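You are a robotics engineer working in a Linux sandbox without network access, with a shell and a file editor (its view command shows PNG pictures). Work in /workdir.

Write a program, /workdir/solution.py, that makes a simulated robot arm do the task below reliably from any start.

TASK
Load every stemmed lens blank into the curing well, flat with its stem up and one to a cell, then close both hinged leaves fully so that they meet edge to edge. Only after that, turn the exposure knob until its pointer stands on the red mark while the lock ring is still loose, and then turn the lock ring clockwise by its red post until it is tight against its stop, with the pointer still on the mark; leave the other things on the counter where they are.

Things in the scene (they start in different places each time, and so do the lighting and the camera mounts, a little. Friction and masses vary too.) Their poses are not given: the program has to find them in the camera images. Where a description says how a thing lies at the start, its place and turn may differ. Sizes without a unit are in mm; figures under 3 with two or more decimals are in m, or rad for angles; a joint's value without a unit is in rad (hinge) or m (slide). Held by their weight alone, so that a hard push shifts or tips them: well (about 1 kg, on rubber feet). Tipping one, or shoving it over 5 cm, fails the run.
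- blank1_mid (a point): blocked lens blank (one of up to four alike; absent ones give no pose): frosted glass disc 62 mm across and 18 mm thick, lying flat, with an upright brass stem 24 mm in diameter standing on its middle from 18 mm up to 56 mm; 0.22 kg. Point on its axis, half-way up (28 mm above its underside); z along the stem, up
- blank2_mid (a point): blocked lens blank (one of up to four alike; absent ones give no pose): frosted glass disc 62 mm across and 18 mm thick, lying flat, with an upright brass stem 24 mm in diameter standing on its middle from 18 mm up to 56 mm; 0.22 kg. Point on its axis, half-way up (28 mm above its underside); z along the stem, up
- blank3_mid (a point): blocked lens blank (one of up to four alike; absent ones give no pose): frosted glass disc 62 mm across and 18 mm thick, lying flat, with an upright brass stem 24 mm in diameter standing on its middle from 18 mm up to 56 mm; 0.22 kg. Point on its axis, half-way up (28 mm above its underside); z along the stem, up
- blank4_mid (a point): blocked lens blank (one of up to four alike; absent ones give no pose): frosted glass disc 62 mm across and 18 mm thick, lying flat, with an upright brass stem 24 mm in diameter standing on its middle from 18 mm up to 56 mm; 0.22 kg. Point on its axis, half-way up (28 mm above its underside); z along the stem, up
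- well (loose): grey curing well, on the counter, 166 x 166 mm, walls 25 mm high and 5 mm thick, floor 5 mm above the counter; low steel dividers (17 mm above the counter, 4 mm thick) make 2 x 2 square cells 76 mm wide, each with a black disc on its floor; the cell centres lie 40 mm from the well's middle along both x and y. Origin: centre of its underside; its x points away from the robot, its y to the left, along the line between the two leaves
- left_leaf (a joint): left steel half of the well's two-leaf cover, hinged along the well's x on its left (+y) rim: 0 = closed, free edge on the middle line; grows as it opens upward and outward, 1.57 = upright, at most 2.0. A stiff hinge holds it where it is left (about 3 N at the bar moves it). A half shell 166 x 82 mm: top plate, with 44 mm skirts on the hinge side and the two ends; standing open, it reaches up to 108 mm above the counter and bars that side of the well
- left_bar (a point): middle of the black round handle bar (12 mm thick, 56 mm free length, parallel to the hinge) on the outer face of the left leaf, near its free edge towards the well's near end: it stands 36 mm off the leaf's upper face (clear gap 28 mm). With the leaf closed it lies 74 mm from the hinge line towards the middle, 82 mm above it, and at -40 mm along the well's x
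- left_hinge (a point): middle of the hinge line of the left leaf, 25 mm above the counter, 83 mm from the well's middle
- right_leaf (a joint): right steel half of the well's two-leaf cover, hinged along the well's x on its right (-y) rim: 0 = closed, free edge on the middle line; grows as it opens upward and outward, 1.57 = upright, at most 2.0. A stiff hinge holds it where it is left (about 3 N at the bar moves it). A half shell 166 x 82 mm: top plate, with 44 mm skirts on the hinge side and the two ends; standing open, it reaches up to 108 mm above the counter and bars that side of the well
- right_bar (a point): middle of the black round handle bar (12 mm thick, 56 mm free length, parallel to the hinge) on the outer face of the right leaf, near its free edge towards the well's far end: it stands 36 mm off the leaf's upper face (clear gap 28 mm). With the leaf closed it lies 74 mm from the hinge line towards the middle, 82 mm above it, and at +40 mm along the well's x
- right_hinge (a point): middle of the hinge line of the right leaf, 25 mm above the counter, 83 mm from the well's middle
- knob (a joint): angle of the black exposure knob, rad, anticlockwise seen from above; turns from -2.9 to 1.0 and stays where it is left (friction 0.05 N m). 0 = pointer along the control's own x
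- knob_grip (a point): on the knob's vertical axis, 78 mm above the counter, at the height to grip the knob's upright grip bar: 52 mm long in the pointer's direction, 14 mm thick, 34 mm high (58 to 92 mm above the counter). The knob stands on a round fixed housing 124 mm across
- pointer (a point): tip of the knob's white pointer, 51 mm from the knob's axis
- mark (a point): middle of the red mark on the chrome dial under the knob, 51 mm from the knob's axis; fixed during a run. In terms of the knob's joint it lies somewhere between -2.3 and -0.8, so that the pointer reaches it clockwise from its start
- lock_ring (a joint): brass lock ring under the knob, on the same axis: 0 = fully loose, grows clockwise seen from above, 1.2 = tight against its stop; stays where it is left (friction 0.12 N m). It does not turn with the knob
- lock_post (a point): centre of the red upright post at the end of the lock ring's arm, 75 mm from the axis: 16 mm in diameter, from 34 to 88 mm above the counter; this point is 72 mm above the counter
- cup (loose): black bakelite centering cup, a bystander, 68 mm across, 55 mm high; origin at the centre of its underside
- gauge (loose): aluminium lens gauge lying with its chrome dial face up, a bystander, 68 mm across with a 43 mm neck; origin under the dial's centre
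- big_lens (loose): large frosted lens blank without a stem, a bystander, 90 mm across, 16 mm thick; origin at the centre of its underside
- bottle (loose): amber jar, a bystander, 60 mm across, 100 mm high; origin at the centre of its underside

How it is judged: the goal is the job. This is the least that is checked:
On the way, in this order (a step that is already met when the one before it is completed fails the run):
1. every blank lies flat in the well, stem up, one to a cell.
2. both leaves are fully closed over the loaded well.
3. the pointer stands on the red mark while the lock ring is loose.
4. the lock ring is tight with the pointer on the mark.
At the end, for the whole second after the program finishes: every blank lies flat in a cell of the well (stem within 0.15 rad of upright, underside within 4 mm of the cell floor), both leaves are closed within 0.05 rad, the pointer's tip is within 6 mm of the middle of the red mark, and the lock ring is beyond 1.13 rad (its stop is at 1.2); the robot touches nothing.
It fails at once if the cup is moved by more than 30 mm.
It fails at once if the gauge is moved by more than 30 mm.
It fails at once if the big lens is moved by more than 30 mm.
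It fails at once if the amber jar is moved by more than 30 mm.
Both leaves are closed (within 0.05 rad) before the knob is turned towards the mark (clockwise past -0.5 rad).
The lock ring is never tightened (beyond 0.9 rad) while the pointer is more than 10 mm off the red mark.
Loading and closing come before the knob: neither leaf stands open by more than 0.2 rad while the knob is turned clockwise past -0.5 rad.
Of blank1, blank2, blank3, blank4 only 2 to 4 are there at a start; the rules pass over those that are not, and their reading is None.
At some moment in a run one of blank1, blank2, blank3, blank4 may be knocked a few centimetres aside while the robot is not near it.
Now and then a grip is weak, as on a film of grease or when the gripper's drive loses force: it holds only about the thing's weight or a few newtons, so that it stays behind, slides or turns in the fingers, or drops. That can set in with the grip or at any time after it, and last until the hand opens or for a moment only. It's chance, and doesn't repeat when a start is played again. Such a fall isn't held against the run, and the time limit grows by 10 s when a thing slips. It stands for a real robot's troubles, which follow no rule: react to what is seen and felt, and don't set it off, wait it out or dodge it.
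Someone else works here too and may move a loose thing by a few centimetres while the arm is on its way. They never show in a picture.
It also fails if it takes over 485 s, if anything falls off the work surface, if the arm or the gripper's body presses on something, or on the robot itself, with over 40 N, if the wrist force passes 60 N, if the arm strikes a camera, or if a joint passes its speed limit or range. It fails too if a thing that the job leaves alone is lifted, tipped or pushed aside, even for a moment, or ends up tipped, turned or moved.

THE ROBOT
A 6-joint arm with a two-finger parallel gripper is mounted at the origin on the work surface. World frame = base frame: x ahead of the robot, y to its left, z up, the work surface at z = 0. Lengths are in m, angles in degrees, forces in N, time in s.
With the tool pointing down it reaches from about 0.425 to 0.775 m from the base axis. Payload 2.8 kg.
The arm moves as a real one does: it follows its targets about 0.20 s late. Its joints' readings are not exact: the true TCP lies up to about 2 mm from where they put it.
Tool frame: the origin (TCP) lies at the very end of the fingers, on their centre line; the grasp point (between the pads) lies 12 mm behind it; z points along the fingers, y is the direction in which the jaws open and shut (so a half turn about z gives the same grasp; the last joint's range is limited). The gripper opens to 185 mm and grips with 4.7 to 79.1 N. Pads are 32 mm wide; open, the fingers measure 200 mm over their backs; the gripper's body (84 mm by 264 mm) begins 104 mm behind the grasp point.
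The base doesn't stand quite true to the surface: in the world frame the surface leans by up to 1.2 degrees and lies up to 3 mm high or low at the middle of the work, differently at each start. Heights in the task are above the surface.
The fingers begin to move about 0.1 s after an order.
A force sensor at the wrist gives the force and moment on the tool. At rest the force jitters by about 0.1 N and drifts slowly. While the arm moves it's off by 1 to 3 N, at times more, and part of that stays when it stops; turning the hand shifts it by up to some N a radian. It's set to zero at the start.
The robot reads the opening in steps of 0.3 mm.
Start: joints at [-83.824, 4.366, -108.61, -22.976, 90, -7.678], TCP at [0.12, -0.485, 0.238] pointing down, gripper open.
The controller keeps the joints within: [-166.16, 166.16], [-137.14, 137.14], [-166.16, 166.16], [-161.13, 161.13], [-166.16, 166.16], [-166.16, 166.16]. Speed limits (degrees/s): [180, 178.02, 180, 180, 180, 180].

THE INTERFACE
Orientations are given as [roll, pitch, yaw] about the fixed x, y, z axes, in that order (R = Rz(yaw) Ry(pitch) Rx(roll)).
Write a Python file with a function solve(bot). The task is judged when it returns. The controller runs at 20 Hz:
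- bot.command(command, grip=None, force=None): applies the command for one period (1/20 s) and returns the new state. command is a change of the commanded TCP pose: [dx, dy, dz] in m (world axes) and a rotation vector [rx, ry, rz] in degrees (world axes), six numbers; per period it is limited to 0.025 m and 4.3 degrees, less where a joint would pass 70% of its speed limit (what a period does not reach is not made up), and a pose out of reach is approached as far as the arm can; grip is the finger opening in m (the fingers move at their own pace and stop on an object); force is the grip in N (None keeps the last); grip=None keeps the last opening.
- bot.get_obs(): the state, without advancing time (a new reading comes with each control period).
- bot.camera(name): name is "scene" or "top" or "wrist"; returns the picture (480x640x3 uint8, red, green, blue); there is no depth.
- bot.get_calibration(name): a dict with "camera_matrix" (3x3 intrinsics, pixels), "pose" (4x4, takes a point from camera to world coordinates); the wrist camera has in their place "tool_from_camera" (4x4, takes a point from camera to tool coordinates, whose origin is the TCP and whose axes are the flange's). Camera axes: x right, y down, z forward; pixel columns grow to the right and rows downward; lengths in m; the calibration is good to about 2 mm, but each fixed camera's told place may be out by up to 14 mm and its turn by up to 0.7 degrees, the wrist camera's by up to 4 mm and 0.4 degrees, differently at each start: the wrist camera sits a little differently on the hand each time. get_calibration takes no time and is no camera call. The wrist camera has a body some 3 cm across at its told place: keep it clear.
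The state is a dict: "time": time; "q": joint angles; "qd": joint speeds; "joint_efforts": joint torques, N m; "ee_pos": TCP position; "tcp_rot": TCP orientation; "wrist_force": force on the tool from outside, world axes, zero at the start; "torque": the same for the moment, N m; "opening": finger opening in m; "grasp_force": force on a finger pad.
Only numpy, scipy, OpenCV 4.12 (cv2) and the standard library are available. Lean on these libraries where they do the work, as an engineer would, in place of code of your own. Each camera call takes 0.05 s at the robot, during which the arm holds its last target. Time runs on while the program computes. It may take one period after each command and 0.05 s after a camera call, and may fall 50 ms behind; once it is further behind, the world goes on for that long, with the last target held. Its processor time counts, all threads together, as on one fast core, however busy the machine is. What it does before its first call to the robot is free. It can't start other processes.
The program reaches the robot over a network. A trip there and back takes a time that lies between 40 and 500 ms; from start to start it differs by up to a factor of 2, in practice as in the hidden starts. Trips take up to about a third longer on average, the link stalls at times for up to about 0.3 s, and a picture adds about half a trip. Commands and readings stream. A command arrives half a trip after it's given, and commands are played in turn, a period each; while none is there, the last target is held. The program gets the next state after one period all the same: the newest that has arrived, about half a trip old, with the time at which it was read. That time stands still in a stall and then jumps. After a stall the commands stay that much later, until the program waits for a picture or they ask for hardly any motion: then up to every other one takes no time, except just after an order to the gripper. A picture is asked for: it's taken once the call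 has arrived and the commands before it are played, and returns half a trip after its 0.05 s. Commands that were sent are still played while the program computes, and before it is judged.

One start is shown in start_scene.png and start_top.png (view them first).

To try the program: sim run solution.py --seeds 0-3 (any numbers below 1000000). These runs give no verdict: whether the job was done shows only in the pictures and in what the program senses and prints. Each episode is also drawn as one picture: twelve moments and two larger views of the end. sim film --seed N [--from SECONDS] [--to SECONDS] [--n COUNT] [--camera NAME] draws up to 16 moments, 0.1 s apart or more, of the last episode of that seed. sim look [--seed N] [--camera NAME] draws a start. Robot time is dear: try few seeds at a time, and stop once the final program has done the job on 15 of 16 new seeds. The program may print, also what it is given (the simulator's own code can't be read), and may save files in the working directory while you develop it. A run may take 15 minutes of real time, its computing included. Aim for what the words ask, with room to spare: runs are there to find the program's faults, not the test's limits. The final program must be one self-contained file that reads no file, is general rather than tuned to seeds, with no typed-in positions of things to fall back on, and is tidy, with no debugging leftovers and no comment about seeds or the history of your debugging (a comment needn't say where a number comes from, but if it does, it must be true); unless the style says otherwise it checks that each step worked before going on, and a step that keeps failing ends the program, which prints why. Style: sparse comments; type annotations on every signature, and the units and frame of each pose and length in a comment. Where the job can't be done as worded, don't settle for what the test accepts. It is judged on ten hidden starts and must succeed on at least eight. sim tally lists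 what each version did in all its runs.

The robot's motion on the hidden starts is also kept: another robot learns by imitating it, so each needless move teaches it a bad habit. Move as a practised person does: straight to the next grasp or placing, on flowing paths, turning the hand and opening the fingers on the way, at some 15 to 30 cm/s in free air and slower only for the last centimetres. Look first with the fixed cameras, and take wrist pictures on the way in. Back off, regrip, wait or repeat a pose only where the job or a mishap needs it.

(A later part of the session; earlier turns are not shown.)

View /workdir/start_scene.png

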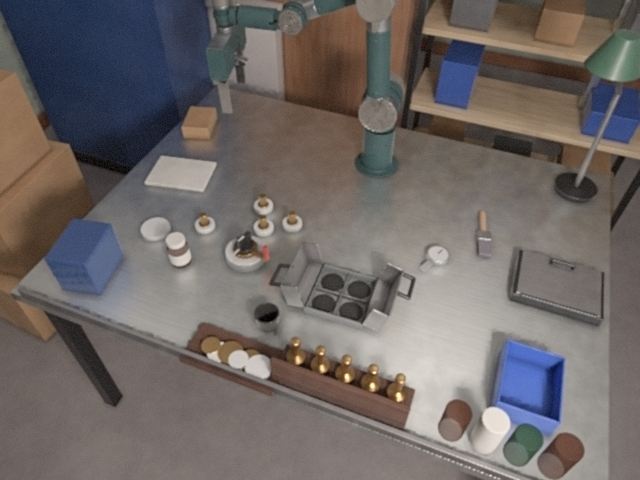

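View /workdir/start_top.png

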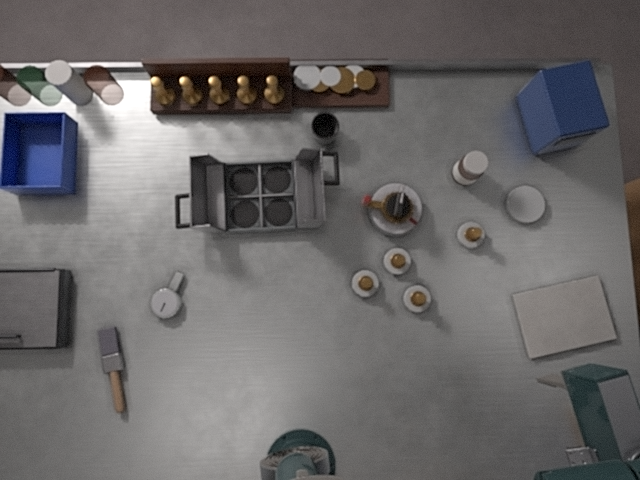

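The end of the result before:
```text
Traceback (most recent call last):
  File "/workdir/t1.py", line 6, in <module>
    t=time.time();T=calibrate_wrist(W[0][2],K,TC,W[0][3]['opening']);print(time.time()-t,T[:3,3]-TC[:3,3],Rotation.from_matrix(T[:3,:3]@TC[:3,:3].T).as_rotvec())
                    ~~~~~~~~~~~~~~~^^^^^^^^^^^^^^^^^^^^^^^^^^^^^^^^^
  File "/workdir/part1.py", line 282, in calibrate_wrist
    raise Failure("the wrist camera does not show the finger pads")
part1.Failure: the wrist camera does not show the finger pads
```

```bash
cd /workdir; sed -i '/pads\[:, 7\] \*= -1/d' part1.py; python3 t1.py
```

View /workdir/m.png

```text
0.12721872329711914 [ 0.0022 -0.001   0.0028] [-0.      0.      0.0048]
0.02942204475402832 [1.5849999999999982, 1.7199999999999973] Fit(values=array([ 0.5165,  0.2673,  0.0029, -0.1714,  1.6063,  1.7301]), sigma=array([0.0001, 0.0001, 0.0003, 0.0009, 0.0025, 0.0123]), support=np.float64(0.6498516320474778))
0.020294904708862305 [1.599999999999998, 1.8549999999999964] Fit(values=array([ 0.5159,  0.2706,  0.0033, -0.1731,  1.5947,  1.8547]), sigma=array([0.0001, 0.0001, 0.0001, 0.0007, 0.003 , 0.0046]), support=np.float64(0.618421052631579))
0.02055072784423828 [1.5849999999999982, 1.764999999999997] Fit(values=array([ 0.5158,  0.2705,  0.0031, -0.174 ,  1.6058,  1.8102]), sigma=array([0.0001, 0.0001, 0.0002, 0.0006, 0.0039, 0.0038]), support=np.float64(0.6780626780626781))
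0.019213438034057617 [1.5699999999999983, 1.8099999999999967] Fit(values=array([ 0.5163,  0.2695,  0.0052, -0.1748,  1.6305,  1.8107]), sigma=array([0.0001, 0.0002, 0.0003, 0.0009, 0.0267, 0.0028]), support=np.float64(0.6567656765676567))
1 1144 Fit(values=array([ 0.4906, -0.2652, -0.003 ]), sigma=array([0.0003, 0.0002, 0.0009]), support=np.float64(0.5865384615384616))
1 819 Fit(values=array([ 0.3307, -0.2834, -0.0047]), sigma=array([0.0003, 0.0002, 0.0011]), support=np.float64(0.5865384615384616))
2 1171 Fit(values=array([ 0.5786, -0.2347, -0.0072]), sigma=array([0.0002, 0.0003, 0.0011]), support=np.float64(0.5865384615384616))
2 1620 Fit(values=array([ 0.5353, -0.071 ,  0.0167]), sigma=array([0.0004, 0.0007, 0.0028]), support=np.float64(0.0673076923076923))
2 19 Fit(values=array([ 0.5576, -0.0305, -0.0193]), sigma=array([0.0005, 0.0009, 0.0026]), support=np.float64(0.14423076923076922))
2 11 Fit(values=array([ 0.5649, -0.0382, -0.0049]), sigma=array([0.0004, 0.001 , 0.0027]), support=np.float64(0.125))
2 112 Fit(values=array([ 0.8632, -0.068 , -0.0031]), sigma=array([0.0042, 0.0014, 0.0043]), support=np.float64(0.13043478260869565))
3 1221 Fit(values=array([ 0.5753, -0.2333, -0.006 ]), sigma=array([0.0002, 0.0004, 0.0011]), support=np.float64(0.5865384615384616))
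3 1282 Fit(values=array([ 0.4909, -0.2649, -0.0059]), sigma=array([0.0004, 0.0005, 0.0011]), support=np.float64(0.625))
3 810 Fit(values=array([ 0.5547, -0.0832, -0.0447]), sigma=array([0.0007, 0.0005, 0.0032]), support=np.float64(0.125))
3 57 Fit(values=array([ 0.5611, -0.041 , -0.0055]), sigma=array([0.0005, 0.0007, 0.0024]), support=np.float64(0.1346153846153846))
3 33 Fit(values=array([ 0.5522, -0.0389,  0.0091]), sigma=array([0.0005, 0.0006, 0.0022]), support=np.float64(0.16346153846153846))
3 16 Fit(values=array([ 0.505 , -0.0619, -0.0201]), sigma=array([0.001 , 0.0008, 0.0032]), support=np.float64(0.125))
3 24 Fit(values=array([ 0.5348, -0.0373, -0.0076]), sigma=array([0.0006, 0.0006, 0.0022]), support=np.float64(0.15384615384615385))
3 502 Fit(values=array([ 0.5044, -0.0269, -0.0271]), sigma=array([0.0009, 0.0008, 0.0026]), support=np.float64(0.18269230769230768))
4 4 Fit(values=array([0.4817, 0.139 , 0.0022]), sigma=array([0.0012, 0.0012, 0.0024]), support=np.float64(0.12658227848101267))
4 543 Fit(values=array([ 0.5704, -0.0888, -0.0014]), sigma=array([0.0005, 0.0006, 0.0031]), support=np.float64(0.1346153846153846))
4 791 Fit(values=array([ 0.532 , -0.0393,  0.0039]), sigma=array([0.0009, 0.0003, 0.0029]), support=np.float64(0.14423076923076922))
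4 59 Fit(values=array([ 0.5114, -0.069 , -0.007 ]), sigma=array([0.001 , 0.0005, 0.0028]), support=np.float64(0.09615384615384616))
4 945 Fit(values=array([ 0.5743, -0.2364, -0.0052]), sigma=array([0.0002, 0.0008, 0.0012]), support=np.float64(0.5576923076923077))
4 12 Fit(values=array([ 0.5008, -0.0872, -0.026 ]), sigma=array([0.001 , 0.0007, 0.0026]), support=np.float64(0.16346153846153846))
4 71 Fit(values=array([ 0.5059, -0.2484, -0.0002]), sigma=array([0.0021, 0.0037, 0.0048]), support=np.float64(0.11538461538461539))
5 1303 Fit(values=array([ 0.5286, -0.0525,  0.0052]), sigma=array([0.0002, 0.0005, 0.0025]), support=np.float64(0.125))
5 46 Fit(values=array([ 0.5838, -0.0711, -0.0021]), sigma=array([0.0008, 0.0008, 0.0029]), support=np.float64(0.11538461538461539))
5 70 Fit(values=array([ 0.5885, -0.0969, -0.0178]), sigma=array([0.0007, 0.0007, 0.0025]), support=np.float64(0.14423076923076922))
5 10 Fit(values=array([ 0.5499, -0.1144,  0.0061]), sigma=array([0.0005, 0.0009, 0.0025]), support=np.float64(0.10576923076923077))
5 7 Fit(values=array([ 0.5629, -0.1135, -0.0029]), sigma=array([0.0005, 0.0008, 0.0024]), support=np.float64(0.125))
5 14 Fit(values=array([ 0.5717, -0.1073, -0.0006]), sigma=array([0.0005, 0.0008, 0.0023]), support=np.float64(0.11538461538461539))
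5 412 Fit(values=array([ 0.4925, -0.2697, -0.0194]), sigma=array([0.0002, 0.0013, 0.0017]), support=np.float64(0.28846153846153844))
5 9 Fit(values=array([ 0.5859, -0.2183,  0.0041]), sigma=array([0.001 , 0.0033, 0.0044]), support=np.float64(0.07692307692307693))
```

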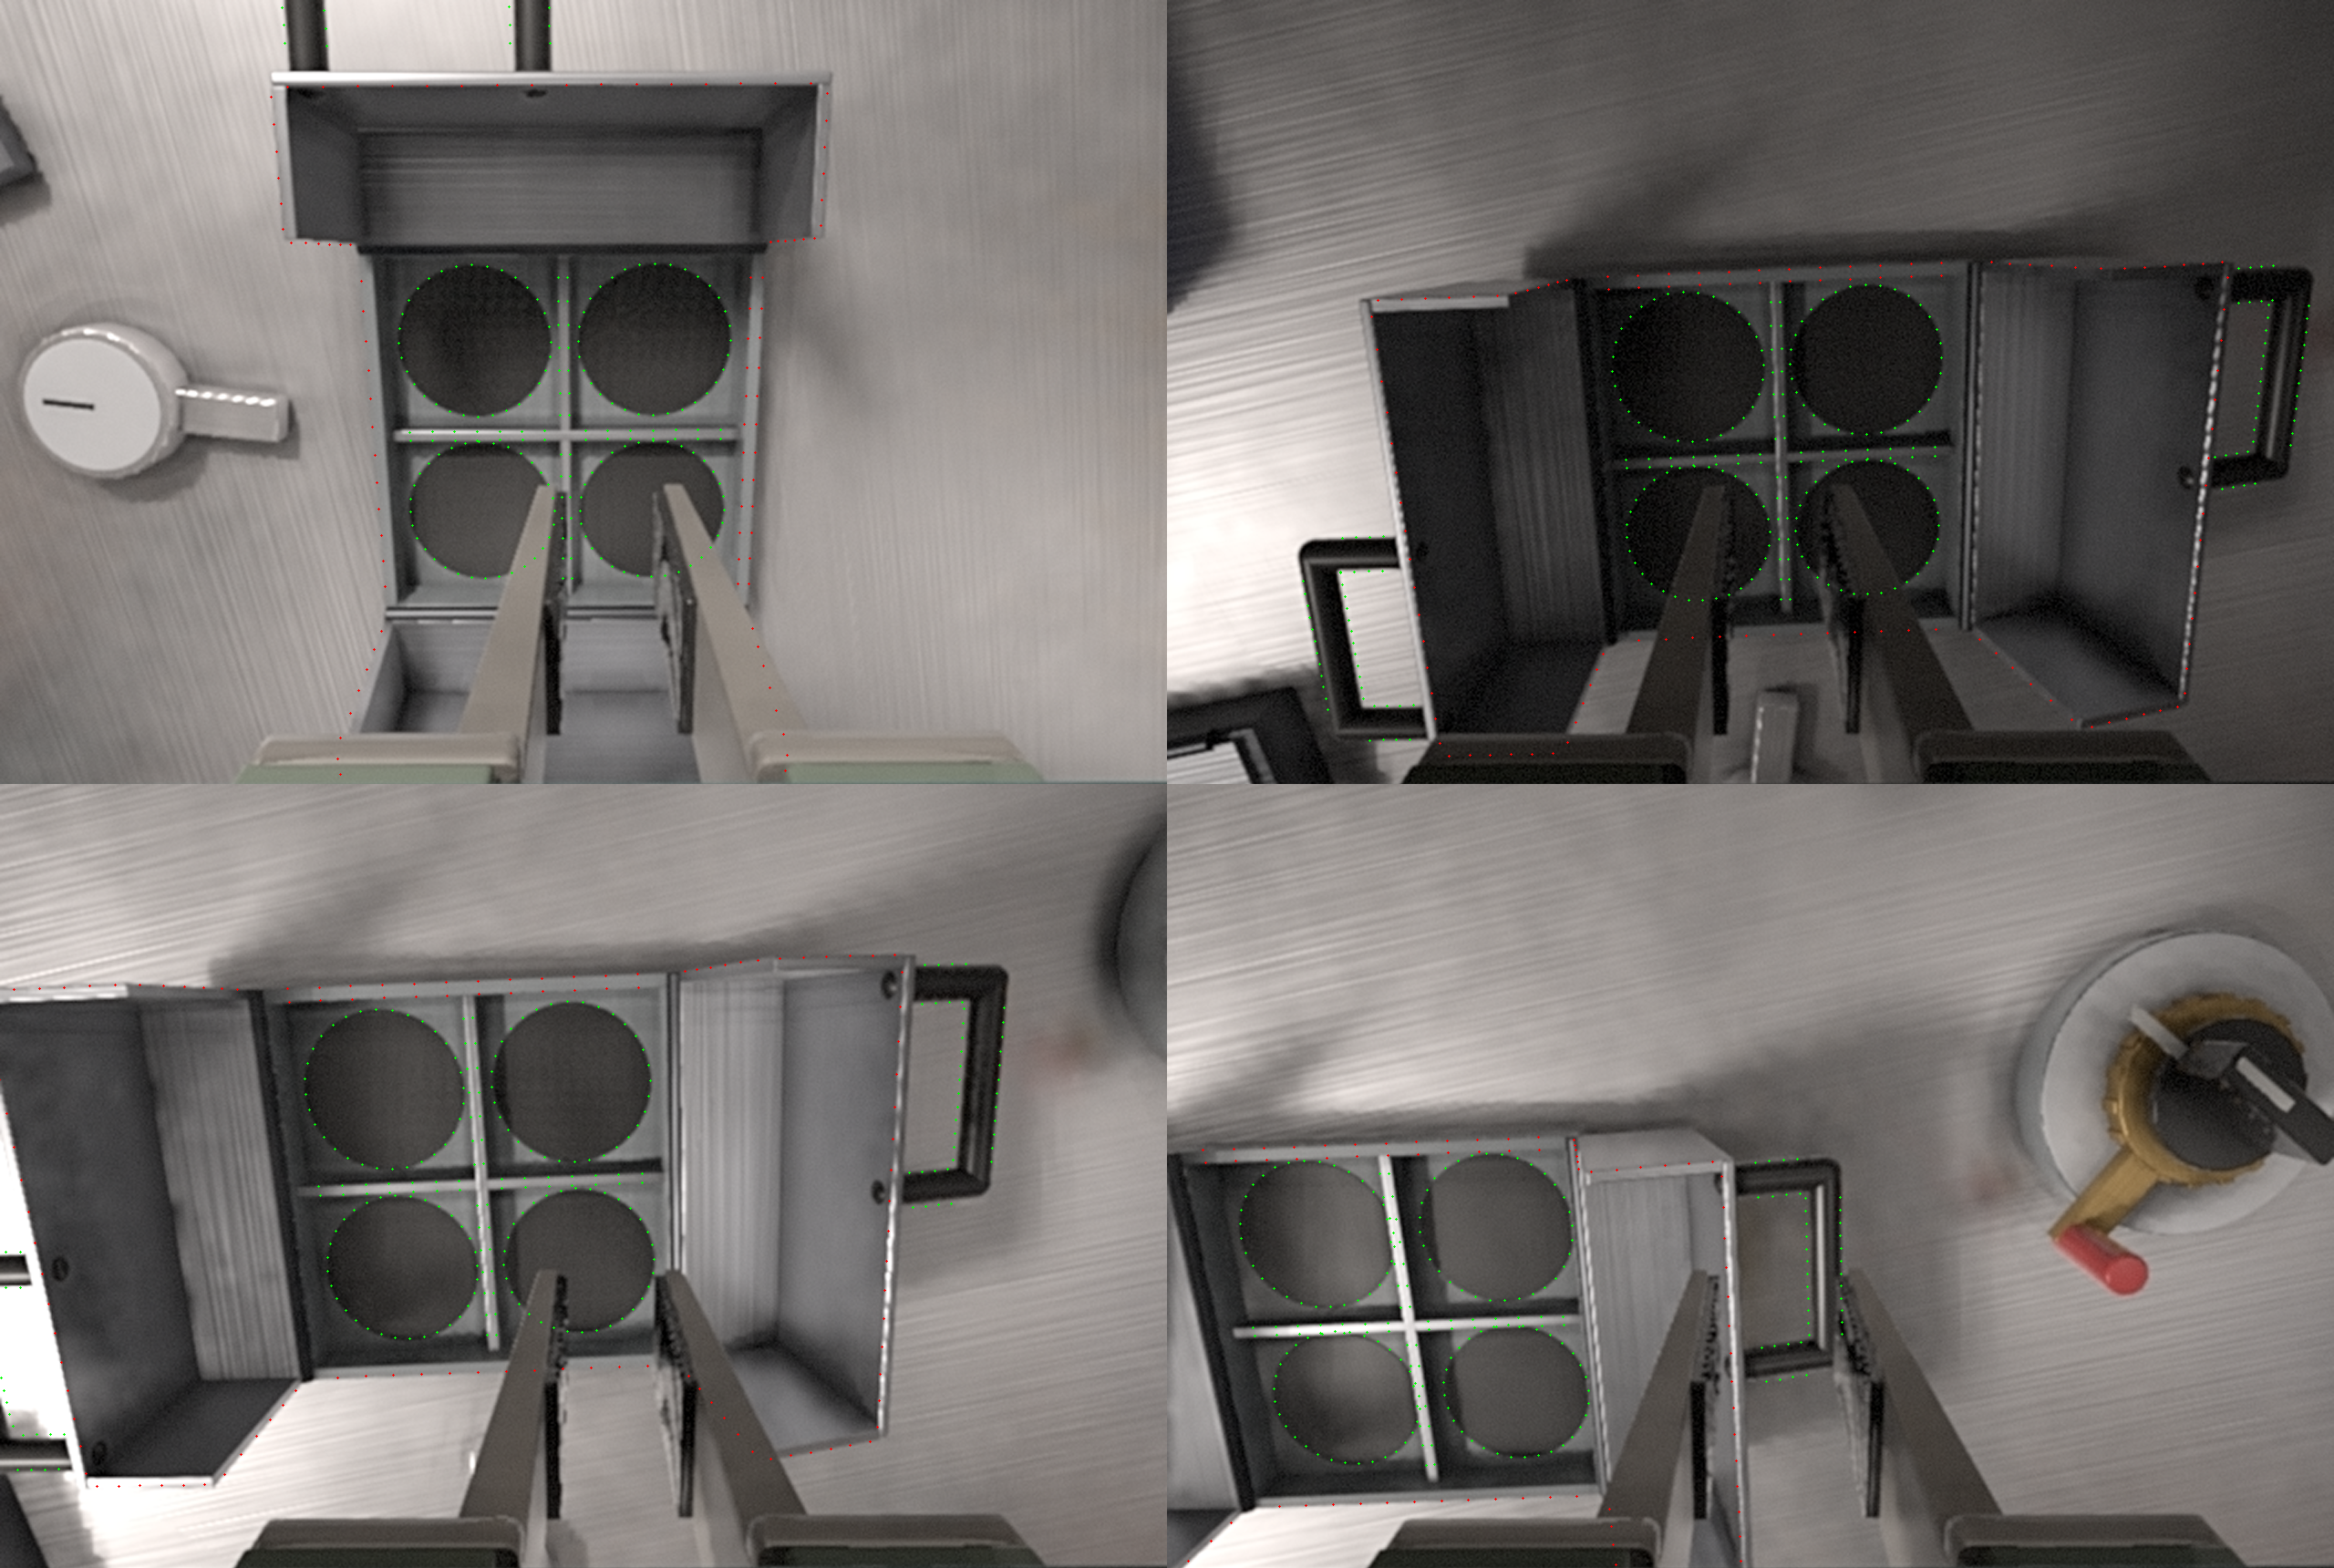

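```bash
cd /workdir; python3 - <<'E'
s=open('part1.py').read()
s=s[:s.index('def blank_edges')]
s=s.replace('''        self.channels = [80 * np.log(total),''','''        self.channels = [80 * total / cv2.blur(total, (31, 31)),''')
a=s.index('    def brass_spots');b=s.index('def linear_misfit')
s=s[:a]+'''    def brass_spots(self) -> list[Array]:
        """World points (m), taken to lie at stem height, in the middle of stem-sized patches of brass."""
        size = STEM_R * self.matrix[0, 0] / self.eye[2]
        shrink = max(1, int(size / 4))
        brass = cv2.GaussianBlur((self.channels[BRASS] * self.clear)[::shrink, ::shrink], (0, 0), size / shrink)
        peaks = np.argwhere((brass == cv2.dilate(brass, np.ones((9, 9)))) & (brass > 18))
        return [self.at_height(peak[::-1] * shrink, 0.035) for peak in peaks]


'''+s[b:]
s=s.replace('''    def indices(self''','''    def behind(self, body: Array, points: Array) -> Array:
        """Which world points (m) fall within the outline of a convex body."""
        mask = np.zeros_like(self.clear)
        cv2.fillConvexPoly(mask, self.outline(body), 1)
        return mask[self.indices(self.project(points))] > 0

    def indices(self''')
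s+='''def blank_edges(view: View, pose: Array) -> Array:
    """The edges, in its own frame, that a blank with this world pose shows."""
    eye = apply(np.linalg.inv(pose), view.eye)
    stem, flange = cylinder_points(pose, STEM_R, FLANGE_H, STEM_H), cylinder_points(pose, FLANGE_R, DISC_H, FLANGE_H)
    rims = np.vstack([circle((0, 0, DISC_H), DISC_R - 0.0005, GREY, 1, 40),
                      circle((0, 0, FLANGE_H - 0.001), FLANGE_R, BRASS, 1)])
    tip = circle((0, 0, STEM_H), STEM_R, BRASS, 1, 24)
    tip = np.vstack([tip[tip[:, :2] @ eye[:2] < 0], rod(0.03 * UP, STEM_H * UP, STEM_R, eye, BRASS, 1, 5)])
    return np.vstack([rims[~view.behind(stem, apply(pose, rims[:, :3]))],
                      tip[~view.behind(flange, apply(pose, tip[:, :3]))]])


def blank_pose(values: Numbers) -> Array:
    """World pose from the underside's x, y, z (m) and a tilt about world x and y."""
    return frame(values[:3], rot(*values[3:]))


def fit_blank(view: View, guess: Array, sigma: Numbers, search: float) -> Fit:
    """Fit a blank within search (m) of a guess; values as for blank_pose."""
    edges = blank_edges(view, blank_pose(guess))
    shifts = grid(search, search, 0.002)
    guess = guess + (*shifts[view.match(placed(blank_pose(guess), edges), shifts).argmax()], 0, 0)
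    edges = blank_edges(view, blank_pose(guess))

    def model(values: Array) -> Array:
        return placed(blank_pose(values), edges)

    return view.fit(model, guess, sigma)


def standing_blank(view: View, spot: Array, height: float, doubt: float, tilt: Numbers = (0, 0),
                   tilt_doubt: float = 0.005) -> Fit:
    """Fit the blank whose stem was seen at a world spot (m), given its underside's z and that z's doubt (m)."""
    middle = view.at_height(view.project(spot), height + 0.035)
    guess = np.array([*(middle - 0.035 * rot(*tilt)[:, 2]), *tilt])
    return fit_blank(view, guess, (0.01, 0.01, doubt, tilt_doubt, tilt_doubt), 0.010)


class Well:
    """The well; values are its world x, y, z (m) and yaw, then the left and the right leaf's angle."""

    BODY = np.vstack(
        [strip((x, 0, DIVIDER_H), (x + 0.07, 0, DIVIDER_H), (0, 0.002, 0), GREY, 1, 7) for x in (-0.074, 0.004)]
        + [strip((0, y, DIVIDER_H), (0, y + 0.07, DIVIDER_H), (-0.002, 0, 0), GREY, 1, 7) for y in (-0.074, 0.004)]
        + [line((x, -0.075, WALL_H), (x, 0.075, WALL_H), GREY, 0, 12) for x in (-WELL_HALF, WELL_HALF)])
    DISCS = [circle((*cell, FLOOR_H), CELL_DISC_R, GREY, -1) for cell in CELLS]
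    SHELL = np.array([(x, y, z) for x in (-WELL_HALF, WELL_HALF) for y in (0, LEAF_W) for z in (0, LEAF_H)])
    ANGLE = {LEFT: 4, RIGHT: 5}

    def __init__(self, values: Numbers, counter: Counter) -> None:
        self.values, self.counter = np.array(values, float), counter
        self.yaw = float(self.values[3])
        self.pose = frame(self.values[:3], counter.lean() @ rot(z=self.yaw))

    def angle(self, side: int) -> float:
        return float(self.values[self.ANGLE[side]])

    def with_angle(self, side: int, angle: float) -> "Well":
        values = self.values.copy()
        values[self.ANGLE[side]] = angle
        return Well(values, self.counter)

    def leaf_pose(self, side: int) -> Array:
        turn = rot(z=np.pi if side == LEFT else 0.0) @ rot(x=self.angle(side))
        return self.pose @ frame((0, side * WELL_HALF, WALL_H), turn)

    def bar(self, side: int) -> Array:
        """World middle (m) of a leaf's bar."""
        return apply(self.leaf_pose(side), (BAR_X, BAR_Y, BAR_Z))

    def cell(self, index: int) -> Array:
        """World centre (m) of a cell's floor."""
        return apply(self.pose, (*CELLS[index], FLOOR_H))

    def covers(self, point: Array) -> bool:
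        return bool(np.abs(apply(np.linalg.inv(self.pose), point)[:2]).max() < WELL_HALF + 0.02)

    def cell_of(self, blank: Array) -> int | None:
        """The cell in which a blank with this world pose lies flat, if any."""
        for index in range(len(CELLS)):
            if gap(blank[:3, 3], self.cell(index)) < 0.011 and blank[2, 2] > np.cos(0.12):
                return index
        return None

    def body_edges(self, view: View, filled: set[int]) -> Array:
        """The edges of the body, in the well's frame, that leaves and loaded blanks do not hide."""
        edges = np.vstack([self.BODY, *(disc for index, disc in enumerate(self.DISCS) if index not in filled)])
        screens = [apply(self.leaf_pose(side), self.SHELL) for side in (LEFT, RIGHT)]
        for index in filled:
            screens += [cylinder_points(frame(self.cell(index)), DISC_R, 0.012, DISC_H),
                        cylinder_points(frame(self.cell(index)), STEM_R, DISC_H, STEM_H)]
        points = apply(self.pose, edges[:, :3])
        return edges[~np.any([view.behind(screen, points) for screen in screens], axis=0)]

    def leaf_edges(self, view: View, side: int) -> Array:
        """The edges, in its own frame, that a leaf and its handle show."""
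        pose = self.leaf_pose(side)
        eye = apply(np.linalg.inv(pose), view.eye)
        handle = np.vstack(
            [rod(np.array((0.012, BAR_Y, BAR_Z)), np.array((0.068, BAR_Y, BAR_Z)), BAR_R, eye, GREY, -1, 14)]
            + [rod(np.array((x, BAR_Y, 0.054)), np.array((x, BAR_Y, 0.076)), 0.0055, eye, GREY, -1, 4)
               for x in (0.0065, 0.0735)])
        if eye[2] < LEAF_H:
            handle = handle[~view.behind(apply(pose, self.SHELL), apply(pose, handle[:, :3]))]
        shell = [line(self.SHELL[3], self.SHELL[7], GREY, 0, 14)]
        if eye[2] > LEAF_H:
            shell += [line(self.SHELL[a], self.SHELL[b], GREY, 0, 8) for a, b in ((1, 3), (5, 7), (1, 5))]
        if eye[1] > LEAF_W:
            shell += [line(self.SHELL[a], self.SHELL[b], GREY, 0, 6) for a, b in ((2, 3), (6, 7))]
        if eye[2] < 0:
            shell += [line(self.SHELL[a], self.SHELL[b], GREY, 0, 6) for a, b in ((0, 2), (4, 6))]
        return np.vstack([handle, *shell])

    def model(self, view: View, filled: set[int]) -> Callable[[Array], Array]:
        """World edges as a function of values close to this well's."""
        body = self.body_edges(view, filled)
        leaves = {side: self.leaf_edges(view, side) for side in (LEFT, RIGHT)}

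        def edges(values: Array) -> Array:
            well = Well(values, self.counter)
            return np.vstack([placed(well.pose, body), *(placed(well.leaf_pose(s), e) for s, e in leaves.items())])

        return edges

    def searched(self, view: View, model: Callable[[Array], Array], shifts: Array, turns: Numbers) -> "Well":
        """This well at whichever world shift (m) and turn fits the picture best."""
        scores = np.array([view.match(model(self.values + (0, 0, 0, turn, 0, 0))[::2], shifts) for turn in turns])
        turn, shift = np.unravel_index(scores.argmax(), scores.shape)
        return Well(self.values + (*shifts[shift], turns[turn], 0, 0), self.counter)

    def with_seen_leaf(self, view: View, side: int, angles: Numbers) -> "Well":
        def score(angle: float) -> float:
            well = self.with_angle(side, angle)
            return view.match(placed(well.leaf_pose(side), well.leaf_edges(view, side)))[0]

        return self.with_angle(side, best(angles, score))

    def fitted(self, view: View, filled: set[int], slack: float = 0.01) -> tuple["Well", float]:
        """The well refined within about slack (m), and the fit's support."""
        fit = view.fit(self.model(view, filled), self.values,
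                       (slack, slack, self.counter.doubt(self.values), 5 * slack, 0.05, 0.05))
        return Well(fit.values, self.counter), fit.support


def workspace(step: float) -> Array:
    """World points (m) at z = 0 that cover the arm's reach in front of it."""
    points = grid(0.3, 0.55, step) + (0.5, 0, 0)
    radius = np.hypot(points[:, 0], points[:, 1])
    return points[(radius > REACH[0] - 0.03) & (radius < REACH[1] + 0.03)]


def find_well(view: View, counter: Counter) -> Well:
    """Find the open, empty well in a picture of the whole counter."""
    middle = np.array([*counter.MIDDLE, 0.0])

    def cells(values: Array) -> Array:
        return placed(Well(values, counter).pose, np.vstack([Well.BODY[:-24:2], *(d[::2] for d in Well.DISCS)]))

    well = Well((*middle, 0, 1.75, 1.75), counter)
    well = well.searched(view, cells, workspace(0.005) - middle, np.arange(-0.6, 0.61, 0.1))
    well = Well(view.fit(cells, well.values, (0.01, 0.01, 0.002, 0.1, 1, 1), (2, 2)).values, counter)
    for side in (LEFT, RIGHT):
        well = well.with_seen_leaf(view, side, np.arange(1.4, 2.01, 0.03))
    if view.match(cells(well.values))[0] < 0.15:
        raise Failure("the top camera does not show the well")
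    return well


class Control(NamedTuple):
    """The knob's axis on the counter (world, m) and the world headings of its parts."""

    x: float
    y: float
    z: float
    pointer: float
    mark: float
    post: float

    def point(self, angle: float, radius: float, height: float, counter: Counter) -> Array:
        """World point (m) at a heading and radius from the axis, at a height above the counter."""
        return self[:3] + counter.lean() @ (radius * heading(angle) + height * UP)


CONTROL_RIMS = np.vstack([circle(DIAL_H * UP, DIAL_R, GREY, 1, 64), circle(HUB_H * UP, HUB_R, BRASS, -1)])
CONTROL_OUTLINE = np.vstack([CONTROL_RIMS[::2], circle(0.044 * UP, 0.037, BRASS, 1)])
POINTER_EDGES = np.vstack([strip((0.003, 0, STRIPE_H), (0.022, 0, STRIPE_H), (0, 0.0025, 0), GREY, 1, 12),
                           strip((0.029, 0, POINTER_H), (0.035, 0, POINTER_H), (0, 0.0025, 0), BRASS, -1, 4)])
MARK_EDGES = strip((0.045, 0, DIAL_H), (0.059, 0, DIAL_H), (0, 0.0045, 0), RED, 1, 10)
POST_EDGES = circle((POST_ARM, 0, POST_H), POST_R, RED, 1, 24)


def control_parts(view: View, axis: Array, counter: Counter) -> Control:
    """Rough headings of pointer, mark and post about a world axis point (m)."""
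    control = Control(*axis, 0, 0, 0)
    angles = np.arange(-np.pi, np.pi, 0.02)

    def around(channel: int, radii: Numbers, height: float) -> Array:
        spokes = np.column_stack([np.cos(angles), np.sin(angles), 0 * angles])
        values = [view.value(channel, control.point(0, 0, height, counter) + radius * spokes) for radius in radii]
        return gaussian_filter1d(np.mean(values, axis=0), 3, mode="wrap")

    post = angles[around(RED, (0.071, 0.075, 0.079), POST_H - 0.005).argmax()]
    mark = angles[(around(RED, (0.049, 0.053, 0.057), DIAL_H) * (np.abs(wrap(angles - post)) > 0.7)).argmax()]
    pointer = angles[around(GREY, (0.010, 0.013, 0.016, 0.019, 0.022), STRIPE_H).argmax()]
    return Control(*axis, pointer, mark, post)


def fit_control(view: View, guess: Control, sigma: Numbers, counter: Counter) -> tuple[Control, float]:
    def model(values: Array) -> Array:
        parts = zip((0, *values[3:]), (CONTROL_RIMS, POINTER_EDGES, MARK_EDGES, POST_EDGES))
        return np.vstack([placed(frame(values[:3], counter.lean() @ rot(z=angle)), edges) for angle, edges in parts])

    fit = view.fit(model, guess, sigma, (4, 3, 2))
    return Control(*fit.values), fit.support


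def find_control(view: View, near: Array, shifts: Array, counter: Counter) -> Control:
    """Find the knob's unit at one of the world shifts (m) from a world point (m)."""
    near = np.array([near[0], near[1], counter.height(near)])
    axis = near + shifts[view.match(placed(frame(near), CONTROL_OUTLINE), shifts).argmax()]

    def rims(values: Array) -> Array:
        return placed(frame(values, counter.lean()), CONTROL_RIMS)

    sigma = (0.005, 0.005, counter.doubt(axis))
    rough = control_parts(view, view.fit(rims, axis, sigma, (3, 2)).values, counter)
    control, support = fit_control(view, rough, (*sigma, 0.15, 0.1, 0.1), counter)
    if support < 0.35:
        raise Failure("the knob's unit is not in view")
    return control


def find_loose_blanks(view: View) -> list[Array]:
    """World positions (m) of the blanks that stand within reach, from a picture of the whole counter."""
    found: list[Array] = []
    for spot in view.brass_spots():
        if spot[0] > 0 and REACH[0] - 0.08 < gap(spot, (0, 0)) < REACH[1] + 0.02:
            fit = standing_blank(view, spot, 0.0, 0.002)
            if fit.support > 0.6 and all(gap(fit.values, other) > DISC_R for other in found):
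                found.append(fit.values[:3])
    return found
'''
open('part1.py','w').write(s)
E
cat > t2.py <<'E'
from part1 import *
import pickle,time
np.set_printoptions(precision=3,suppress=True,linewidth=200)
cal,shots,log=pickle.load(open('data/p1.pkl','rb'))
K=cal['top']['camera_matrix'];T=cal['top']['pose'];outs=[]
for s in range(42):
    im=cv2.imread(f'tops/{s}.png');t=time.time();v=View(im[...,::-1],K,T);c=Counter()
    w=find_well(v,c);t1=time.time();k=find_control(v,np.array([.55,0,0]),workspace(.004)-(.55,0,0),c);t2=time.time();b=find_loose_blanks(v);t3=time.time()
    sup=[(round(gap(p,(0,0)),2),round(standing_blank(v,p,0,.002).support,2)) for p in v.brass_spots() if p[0]>0 and .34<gap(p,(0,0))<.8]
    print(s,'%.2f %.2f %.2f'%(t1-t,t2-t1,t3-t2),w.values,'%.2f'%v.match(placed(w.pose,np.vstack([Well.BODY[:-24:2], *(d[::2] for d in Well.DISCS)])))[0],np.array([k.pointer,k.mark-k.pointer,k.post-k.pointer]),'%.2f'%fit_control(v,k,[.005]*3+[.1]*3,c)[1],len(b),sorted(float(x[1]) for x in sup))
    for u in v.project(w.model(v,set())(w.values)[::2,:3]): im[int(u[1]+.5),int(u[0]+.5)]=(0,255,0)
    for p in b: cv2.circle(im,tuple(v.project(p+.018*UP).astype(int).tolist()),17,(255,0,0),1)
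    for a,r,h,col in((k.pointer,.05,.09,(255,255,0)),(k.mark,.07,.033,(0,0,255)),(k.post,.1,.088,(0,255,255))): cv2.circle(im,tuple((v.project(k.point(a,r,h,c))+.5).astype(int).tolist()),2,col,-1)
    outs.append(im[100:340,70:530])
for j,n in enumerate(('m.png','m2.png')): cv2.imwrite(n,np.vstack([np.hstack(outs[j*20+i*4:j*20+i*4+4]) for i in range(5)]))
E
OMP_NUM_THREADS=1 python3 t2.py
```

View /workdir/m.png

```text
0 1.38 0.35 0.03 [ 0.529  0.273  0.    -0.187  1.67   1.85 ] 0.58 [ 0.632 -2.741  1.644] 0.69 3 [0.32, 0.76, 0.79, 0.79]
1 1.31 0.39 0.04 [ 0.492  0.264 -0.001  0.162  1.58   1.76 ] 0.49 [ 0.818 -1.938  1.505] 0.74 2 [0.12, 0.31, 0.73, 0.76]
2 1.70 0.57 0.06 [ 0.619  0.182 -0.001 -0.173  1.52   1.85 ] 0.58 [-0.144 -2.135  1.827] 0.65 3 [0.18, 0.19, 0.75, 0.76, 0.78]
3 1.94 0.63 0.03 [ 0.649  0.135 -0.001 -0.003  1.76   1.73 ] 0.55 [ 0.336 -1.836  1.852] 0.75 2 [0.3, 0.73, 0.74]
4 1.49 0.38 0.03 [ 0.522  0.261 -0.027 -0.175  1.7    1.82 ] 0.52 [ 0.039 -1.475  2.004] 0.73 4 [0.26, 0.74, 0.74, 0.76, 0.77]
5 1.27 0.37 0.03 [ 0.694  0.111 -0.    -0.084  1.55   1.91 ] 0.46 [ 0.169 -1.841  2.062] 0.76 4 [0.21, 0.73, 0.76, 0.77, 0.79]
6 1.18 0.36 0.02 [ 0.623  0.088 -0.    -0.069  1.76   1.73 ] 0.57 [-0.534 -0.839  2.137] 0.73 2 [0.19, 0.75, 0.78]
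7 1.27 0.34 0.03 [ 0.553  0.141 -0.001 -0.135  1.7    1.82 ] 0.54 [ 0.226 -2.038  1.827] 0.72 3 [0.24, 0.68, 0.73, 0.74]
8 1.26 0.35 0.02 [ 0.563  0.151 -0.     0.066  1.61   1.79 ] 0.60 [-0.145 -2.012  1.905] 0.67 2 [0.25, 0.75, 0.76]
9 1.30 0.36 0.05 [ 0.634  0.166 -0.001  0.11   1.64   1.76 ] 0.47 [ 0.026 -2.281  2.04 ] 0.67 4 [0.36, 0.69, 0.72, 0.74, 0.75]
10 1.42 0.35 0.02 [ 0.614  0.154 -0.    -0.163  1.67   1.67 ] 0.50 [ 0.032 -1.735  2.021] 0.71 2 [0.22, 0.76, 0.76]
11 1.23 0.34 0.02 [ 0.648  0.073 -0.038 -0.176  2.     1.76 ] 0.56 [ 0.27  -2.001  1.682] 0.72 2 [0.12, 0.28, 0.73, 0.74]
12 1.24 0.33 0.03 [ 0.54   0.291 -0.    -0.136  1.73   1.79 ] 0.56 [ 0.816 -2.04   1.604] 0.66 4 [0.27, 0.77, 0.77, 0.79, 0.81]
13 1.27 0.37 0.03 [ 0.617  0.148 -0.    -0.088  1.79   1.88 ] 0.47 [ 0.073 -1.648  1.53 ] 0.70 4 [0.21, 0.61, 0.74, 0.74, 0.76]
14 1.26 0.34 0.03 [0.543 0.223 0.    0.095 1.88  1.88 ] 0.47 [ 0.125 -2.361  2.033] 0.69 4 [0.25, 0.73, 0.73, 0.77, 0.83]
15 1.40 0.32 0.04 [ 0.527  0.207 -0.    -0.195  1.64   1.85 ] 0.36 [ 0.509 -1.531  1.44 ] 0.74 4 [0.24, 0.67, 0.75, 0.76, 0.79]
16 1.36 0.27 0.04 [ 0.65   0.103 -0.    -0.059  1.55   1.73 ] 0.39 [ 0.536 -1.834  1.465] 0.72 4 [0.12, 0.23, 0.72, 0.73, 0.76, 0.83]
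17 1.20 0.38 0.03 [ 0.617  0.125 -0.    -0.078  1.73   1.76 ] 0.48 [ 0.545 -1.844  1.611] 0.74 4 [0.27, 0.73, 0.74, 0.79, 0.81]
18 1.21 0.40 0.07 [ 0.627  0.111 -0.    -0.184  1.58   1.61 ] 0.53 [-0.538 -1.147  2.037] 0.70 4 [0.15, 0.26, 0.26, 0.63, 0.74, 0.74, 0.76]
19 1.75 0.39 0.02 [ 0.603  0.08  -0.001 -0.168  1.55   1.82 ] 0.46 [ 0.31  -1.625  2.027] 0.72 2 [0.13, 0.75, 0.76]
20 1.26 0.37 0.01 [ 0.556  0.09  -0.001  0.002  1.76   1.76 ] 0.61 [ 0.635 -2.065  1.952] 0.71 1 [0.75]
21 1.34 0.37 0.03 [ 0.643  0.079 -0.    -0.145  1.7    1.67 ] 0.52 [-0.321 -1.499  1.648] 0.67 2 [0.2, 0.23, 0.74, 0.81]
22 1.27 0.37 0.03 [ 0.548  0.133 -0.     0.047  1.67   1.79 ] 0.64 [ 0.992 -2.69   1.397] 0.72 4 [0.35, 0.78, 0.79, 0.83, 0.87]
23 1.31 0.27 0.03 [ 0.54   0.077 -0.    -0.175  1.55   1.73 ] 0.54 [ 0.032 -1.836  2.035] 0.73 3 [0.32, 0.64, 0.69, 0.72]
24 1.29 0.35 0.02 [ 0.517  0.191 -0.    -0.036  1.64   1.7  ] 0.55 [-0.16  -1.537  2.301] 0.67 2 [0.27, 0.73, 0.75]
25 1.29 0.38 0.03 [ 0.638  0.227 -0.    -0.04   1.61   1.61 ] 0.43 [ 0.31  -0.91   1.938] 0.72 4 [0.2, 0.71, 0.73, 0.75, 0.75]
26 1.59 0.42 0.04 [ 0.514  0.128 -0.017  0.043  1.64   1.85 ] 0.53 [ 0.012 -2.117  1.74 ] 0.72 4 [0.29, 0.67, 0.75, 0.76, 0.78]
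27 1.19 0.37 0.02 [ 0.665  0.183 -0.001 -0.097  1.67   1.67 ] 0.62 [-0.468 -1.895  2.272] 0.66 3 [0.25, 0.74, 0.75, 0.77]
28 1.28 0.36 0.03 [ 0.608  0.136 -0.    -0.193  1.67   1.82 ] 0.55 [ 0.465 -1.497  1.611] 0.70 4 [0.25, 0.69, 0.7, 0.74, 0.78]
29 1.26 0.35 0.03 [ 0.502  0.081 -0.    -0.072  1.64   1.64 ] 0.54 [ 0.05  -1.34   2.039] 0.70 3 [0.3, 0.81, 0.83, 0.83]
30 1.34 0.34 0.04 [ 0.567  0.15  -0.     0.041  1.82   1.82 ] 0.49 [ 0.475 -1.977  1.436] 0.71 4 [0.12, 0.27, 0.75, 0.78, 0.79, 0.83]
31 1.17 0.34 0.04 [ 0.55   0.202 -0.001 -0.046  1.58   1.73 ] 0.61 [-0.198 -0.766  2.081] 0.68 4 [0.1, 0.24, 0.27, 0.71, 0.73, 0.76, 0.76]
32 1.18 0.37 0.02 [ 0.514  0.256  0.    -0.051  1.73   1.88 ] 0.52 [ 0.409 -1.63   1.766] 0.70 2 [0.18, 0.76, 0.97]
33 1.20 0.37 0.03 [ 0.665  0.199  0.    -0.121  1.64   1.67 ] 0.57 [ 0.585 -2.444  1.936] 0.72 4 [0.24, 0.75, 0.77, 0.78, 0.8]
34 1.52 0.34 0.03 [ 0.568  0.171 -0.001  0.015  1.7    1.76 ] 0.46 [ 1.181 -1.941  1.441] 0.73 4 [0.62, 0.67, 0.7, 0.74]
35 1.19 0.31 0.03 [0.522 0.062 0.    0.167 1.79  1.7  ] 0.46 [ 0.164 -2.203  1.999] 0.78 4 [0.22, 0.75, 0.77, 0.79, 0.82]
36 1.16 0.33 0.03 [ 0.622  0.207  0.    -0.065  1.88   1.79 ] 0.48 [ 0.358 -1.739  2.023] 0.71 2 [0.08, 0.27, 0.73, 0.75]
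37 1.19 0.34 0.03 [ 0.541  0.139 -0.     0.074  1.7    1.82 ] 0.52 [ 0.532 -1.642  1.792] 0.71 4 [0.27, 0.68, 0.73, 0.74, 0.76]
38 1.22 0.37 0.02 [ 0.579  0.19  -0.     0.021  1.58   1.7  ] 0.47 [-0.361 -2.063  2.25 ] 0.67 3 [0.26, 0.75, 0.77, 0.78]
39 1.24 0.39 0.03 [ 0.506  0.087 -0.03  -0.072  1.82   1.85 ] 0.59 [-0.468 -1.349  1.936] 0.69 3 [0.28, 0.62, 0.76, 0.77]
40 1.25 0.27 0.03 [ 0.671  0.067 -0.027 -0.16   1.79   1.67 ] 0.55 [-0.214 -2.01   2.125] 0.74 4 [0.18, 0.69, 0.72, 0.73, 0.76]
41 1.32 0.37 0.02 [0.552 0.158 0.    0.106 1.79  1.73 ] 0.52 [ 0.246 -1.203  1.766] 0.71 1 [0.15, 0.73]
```

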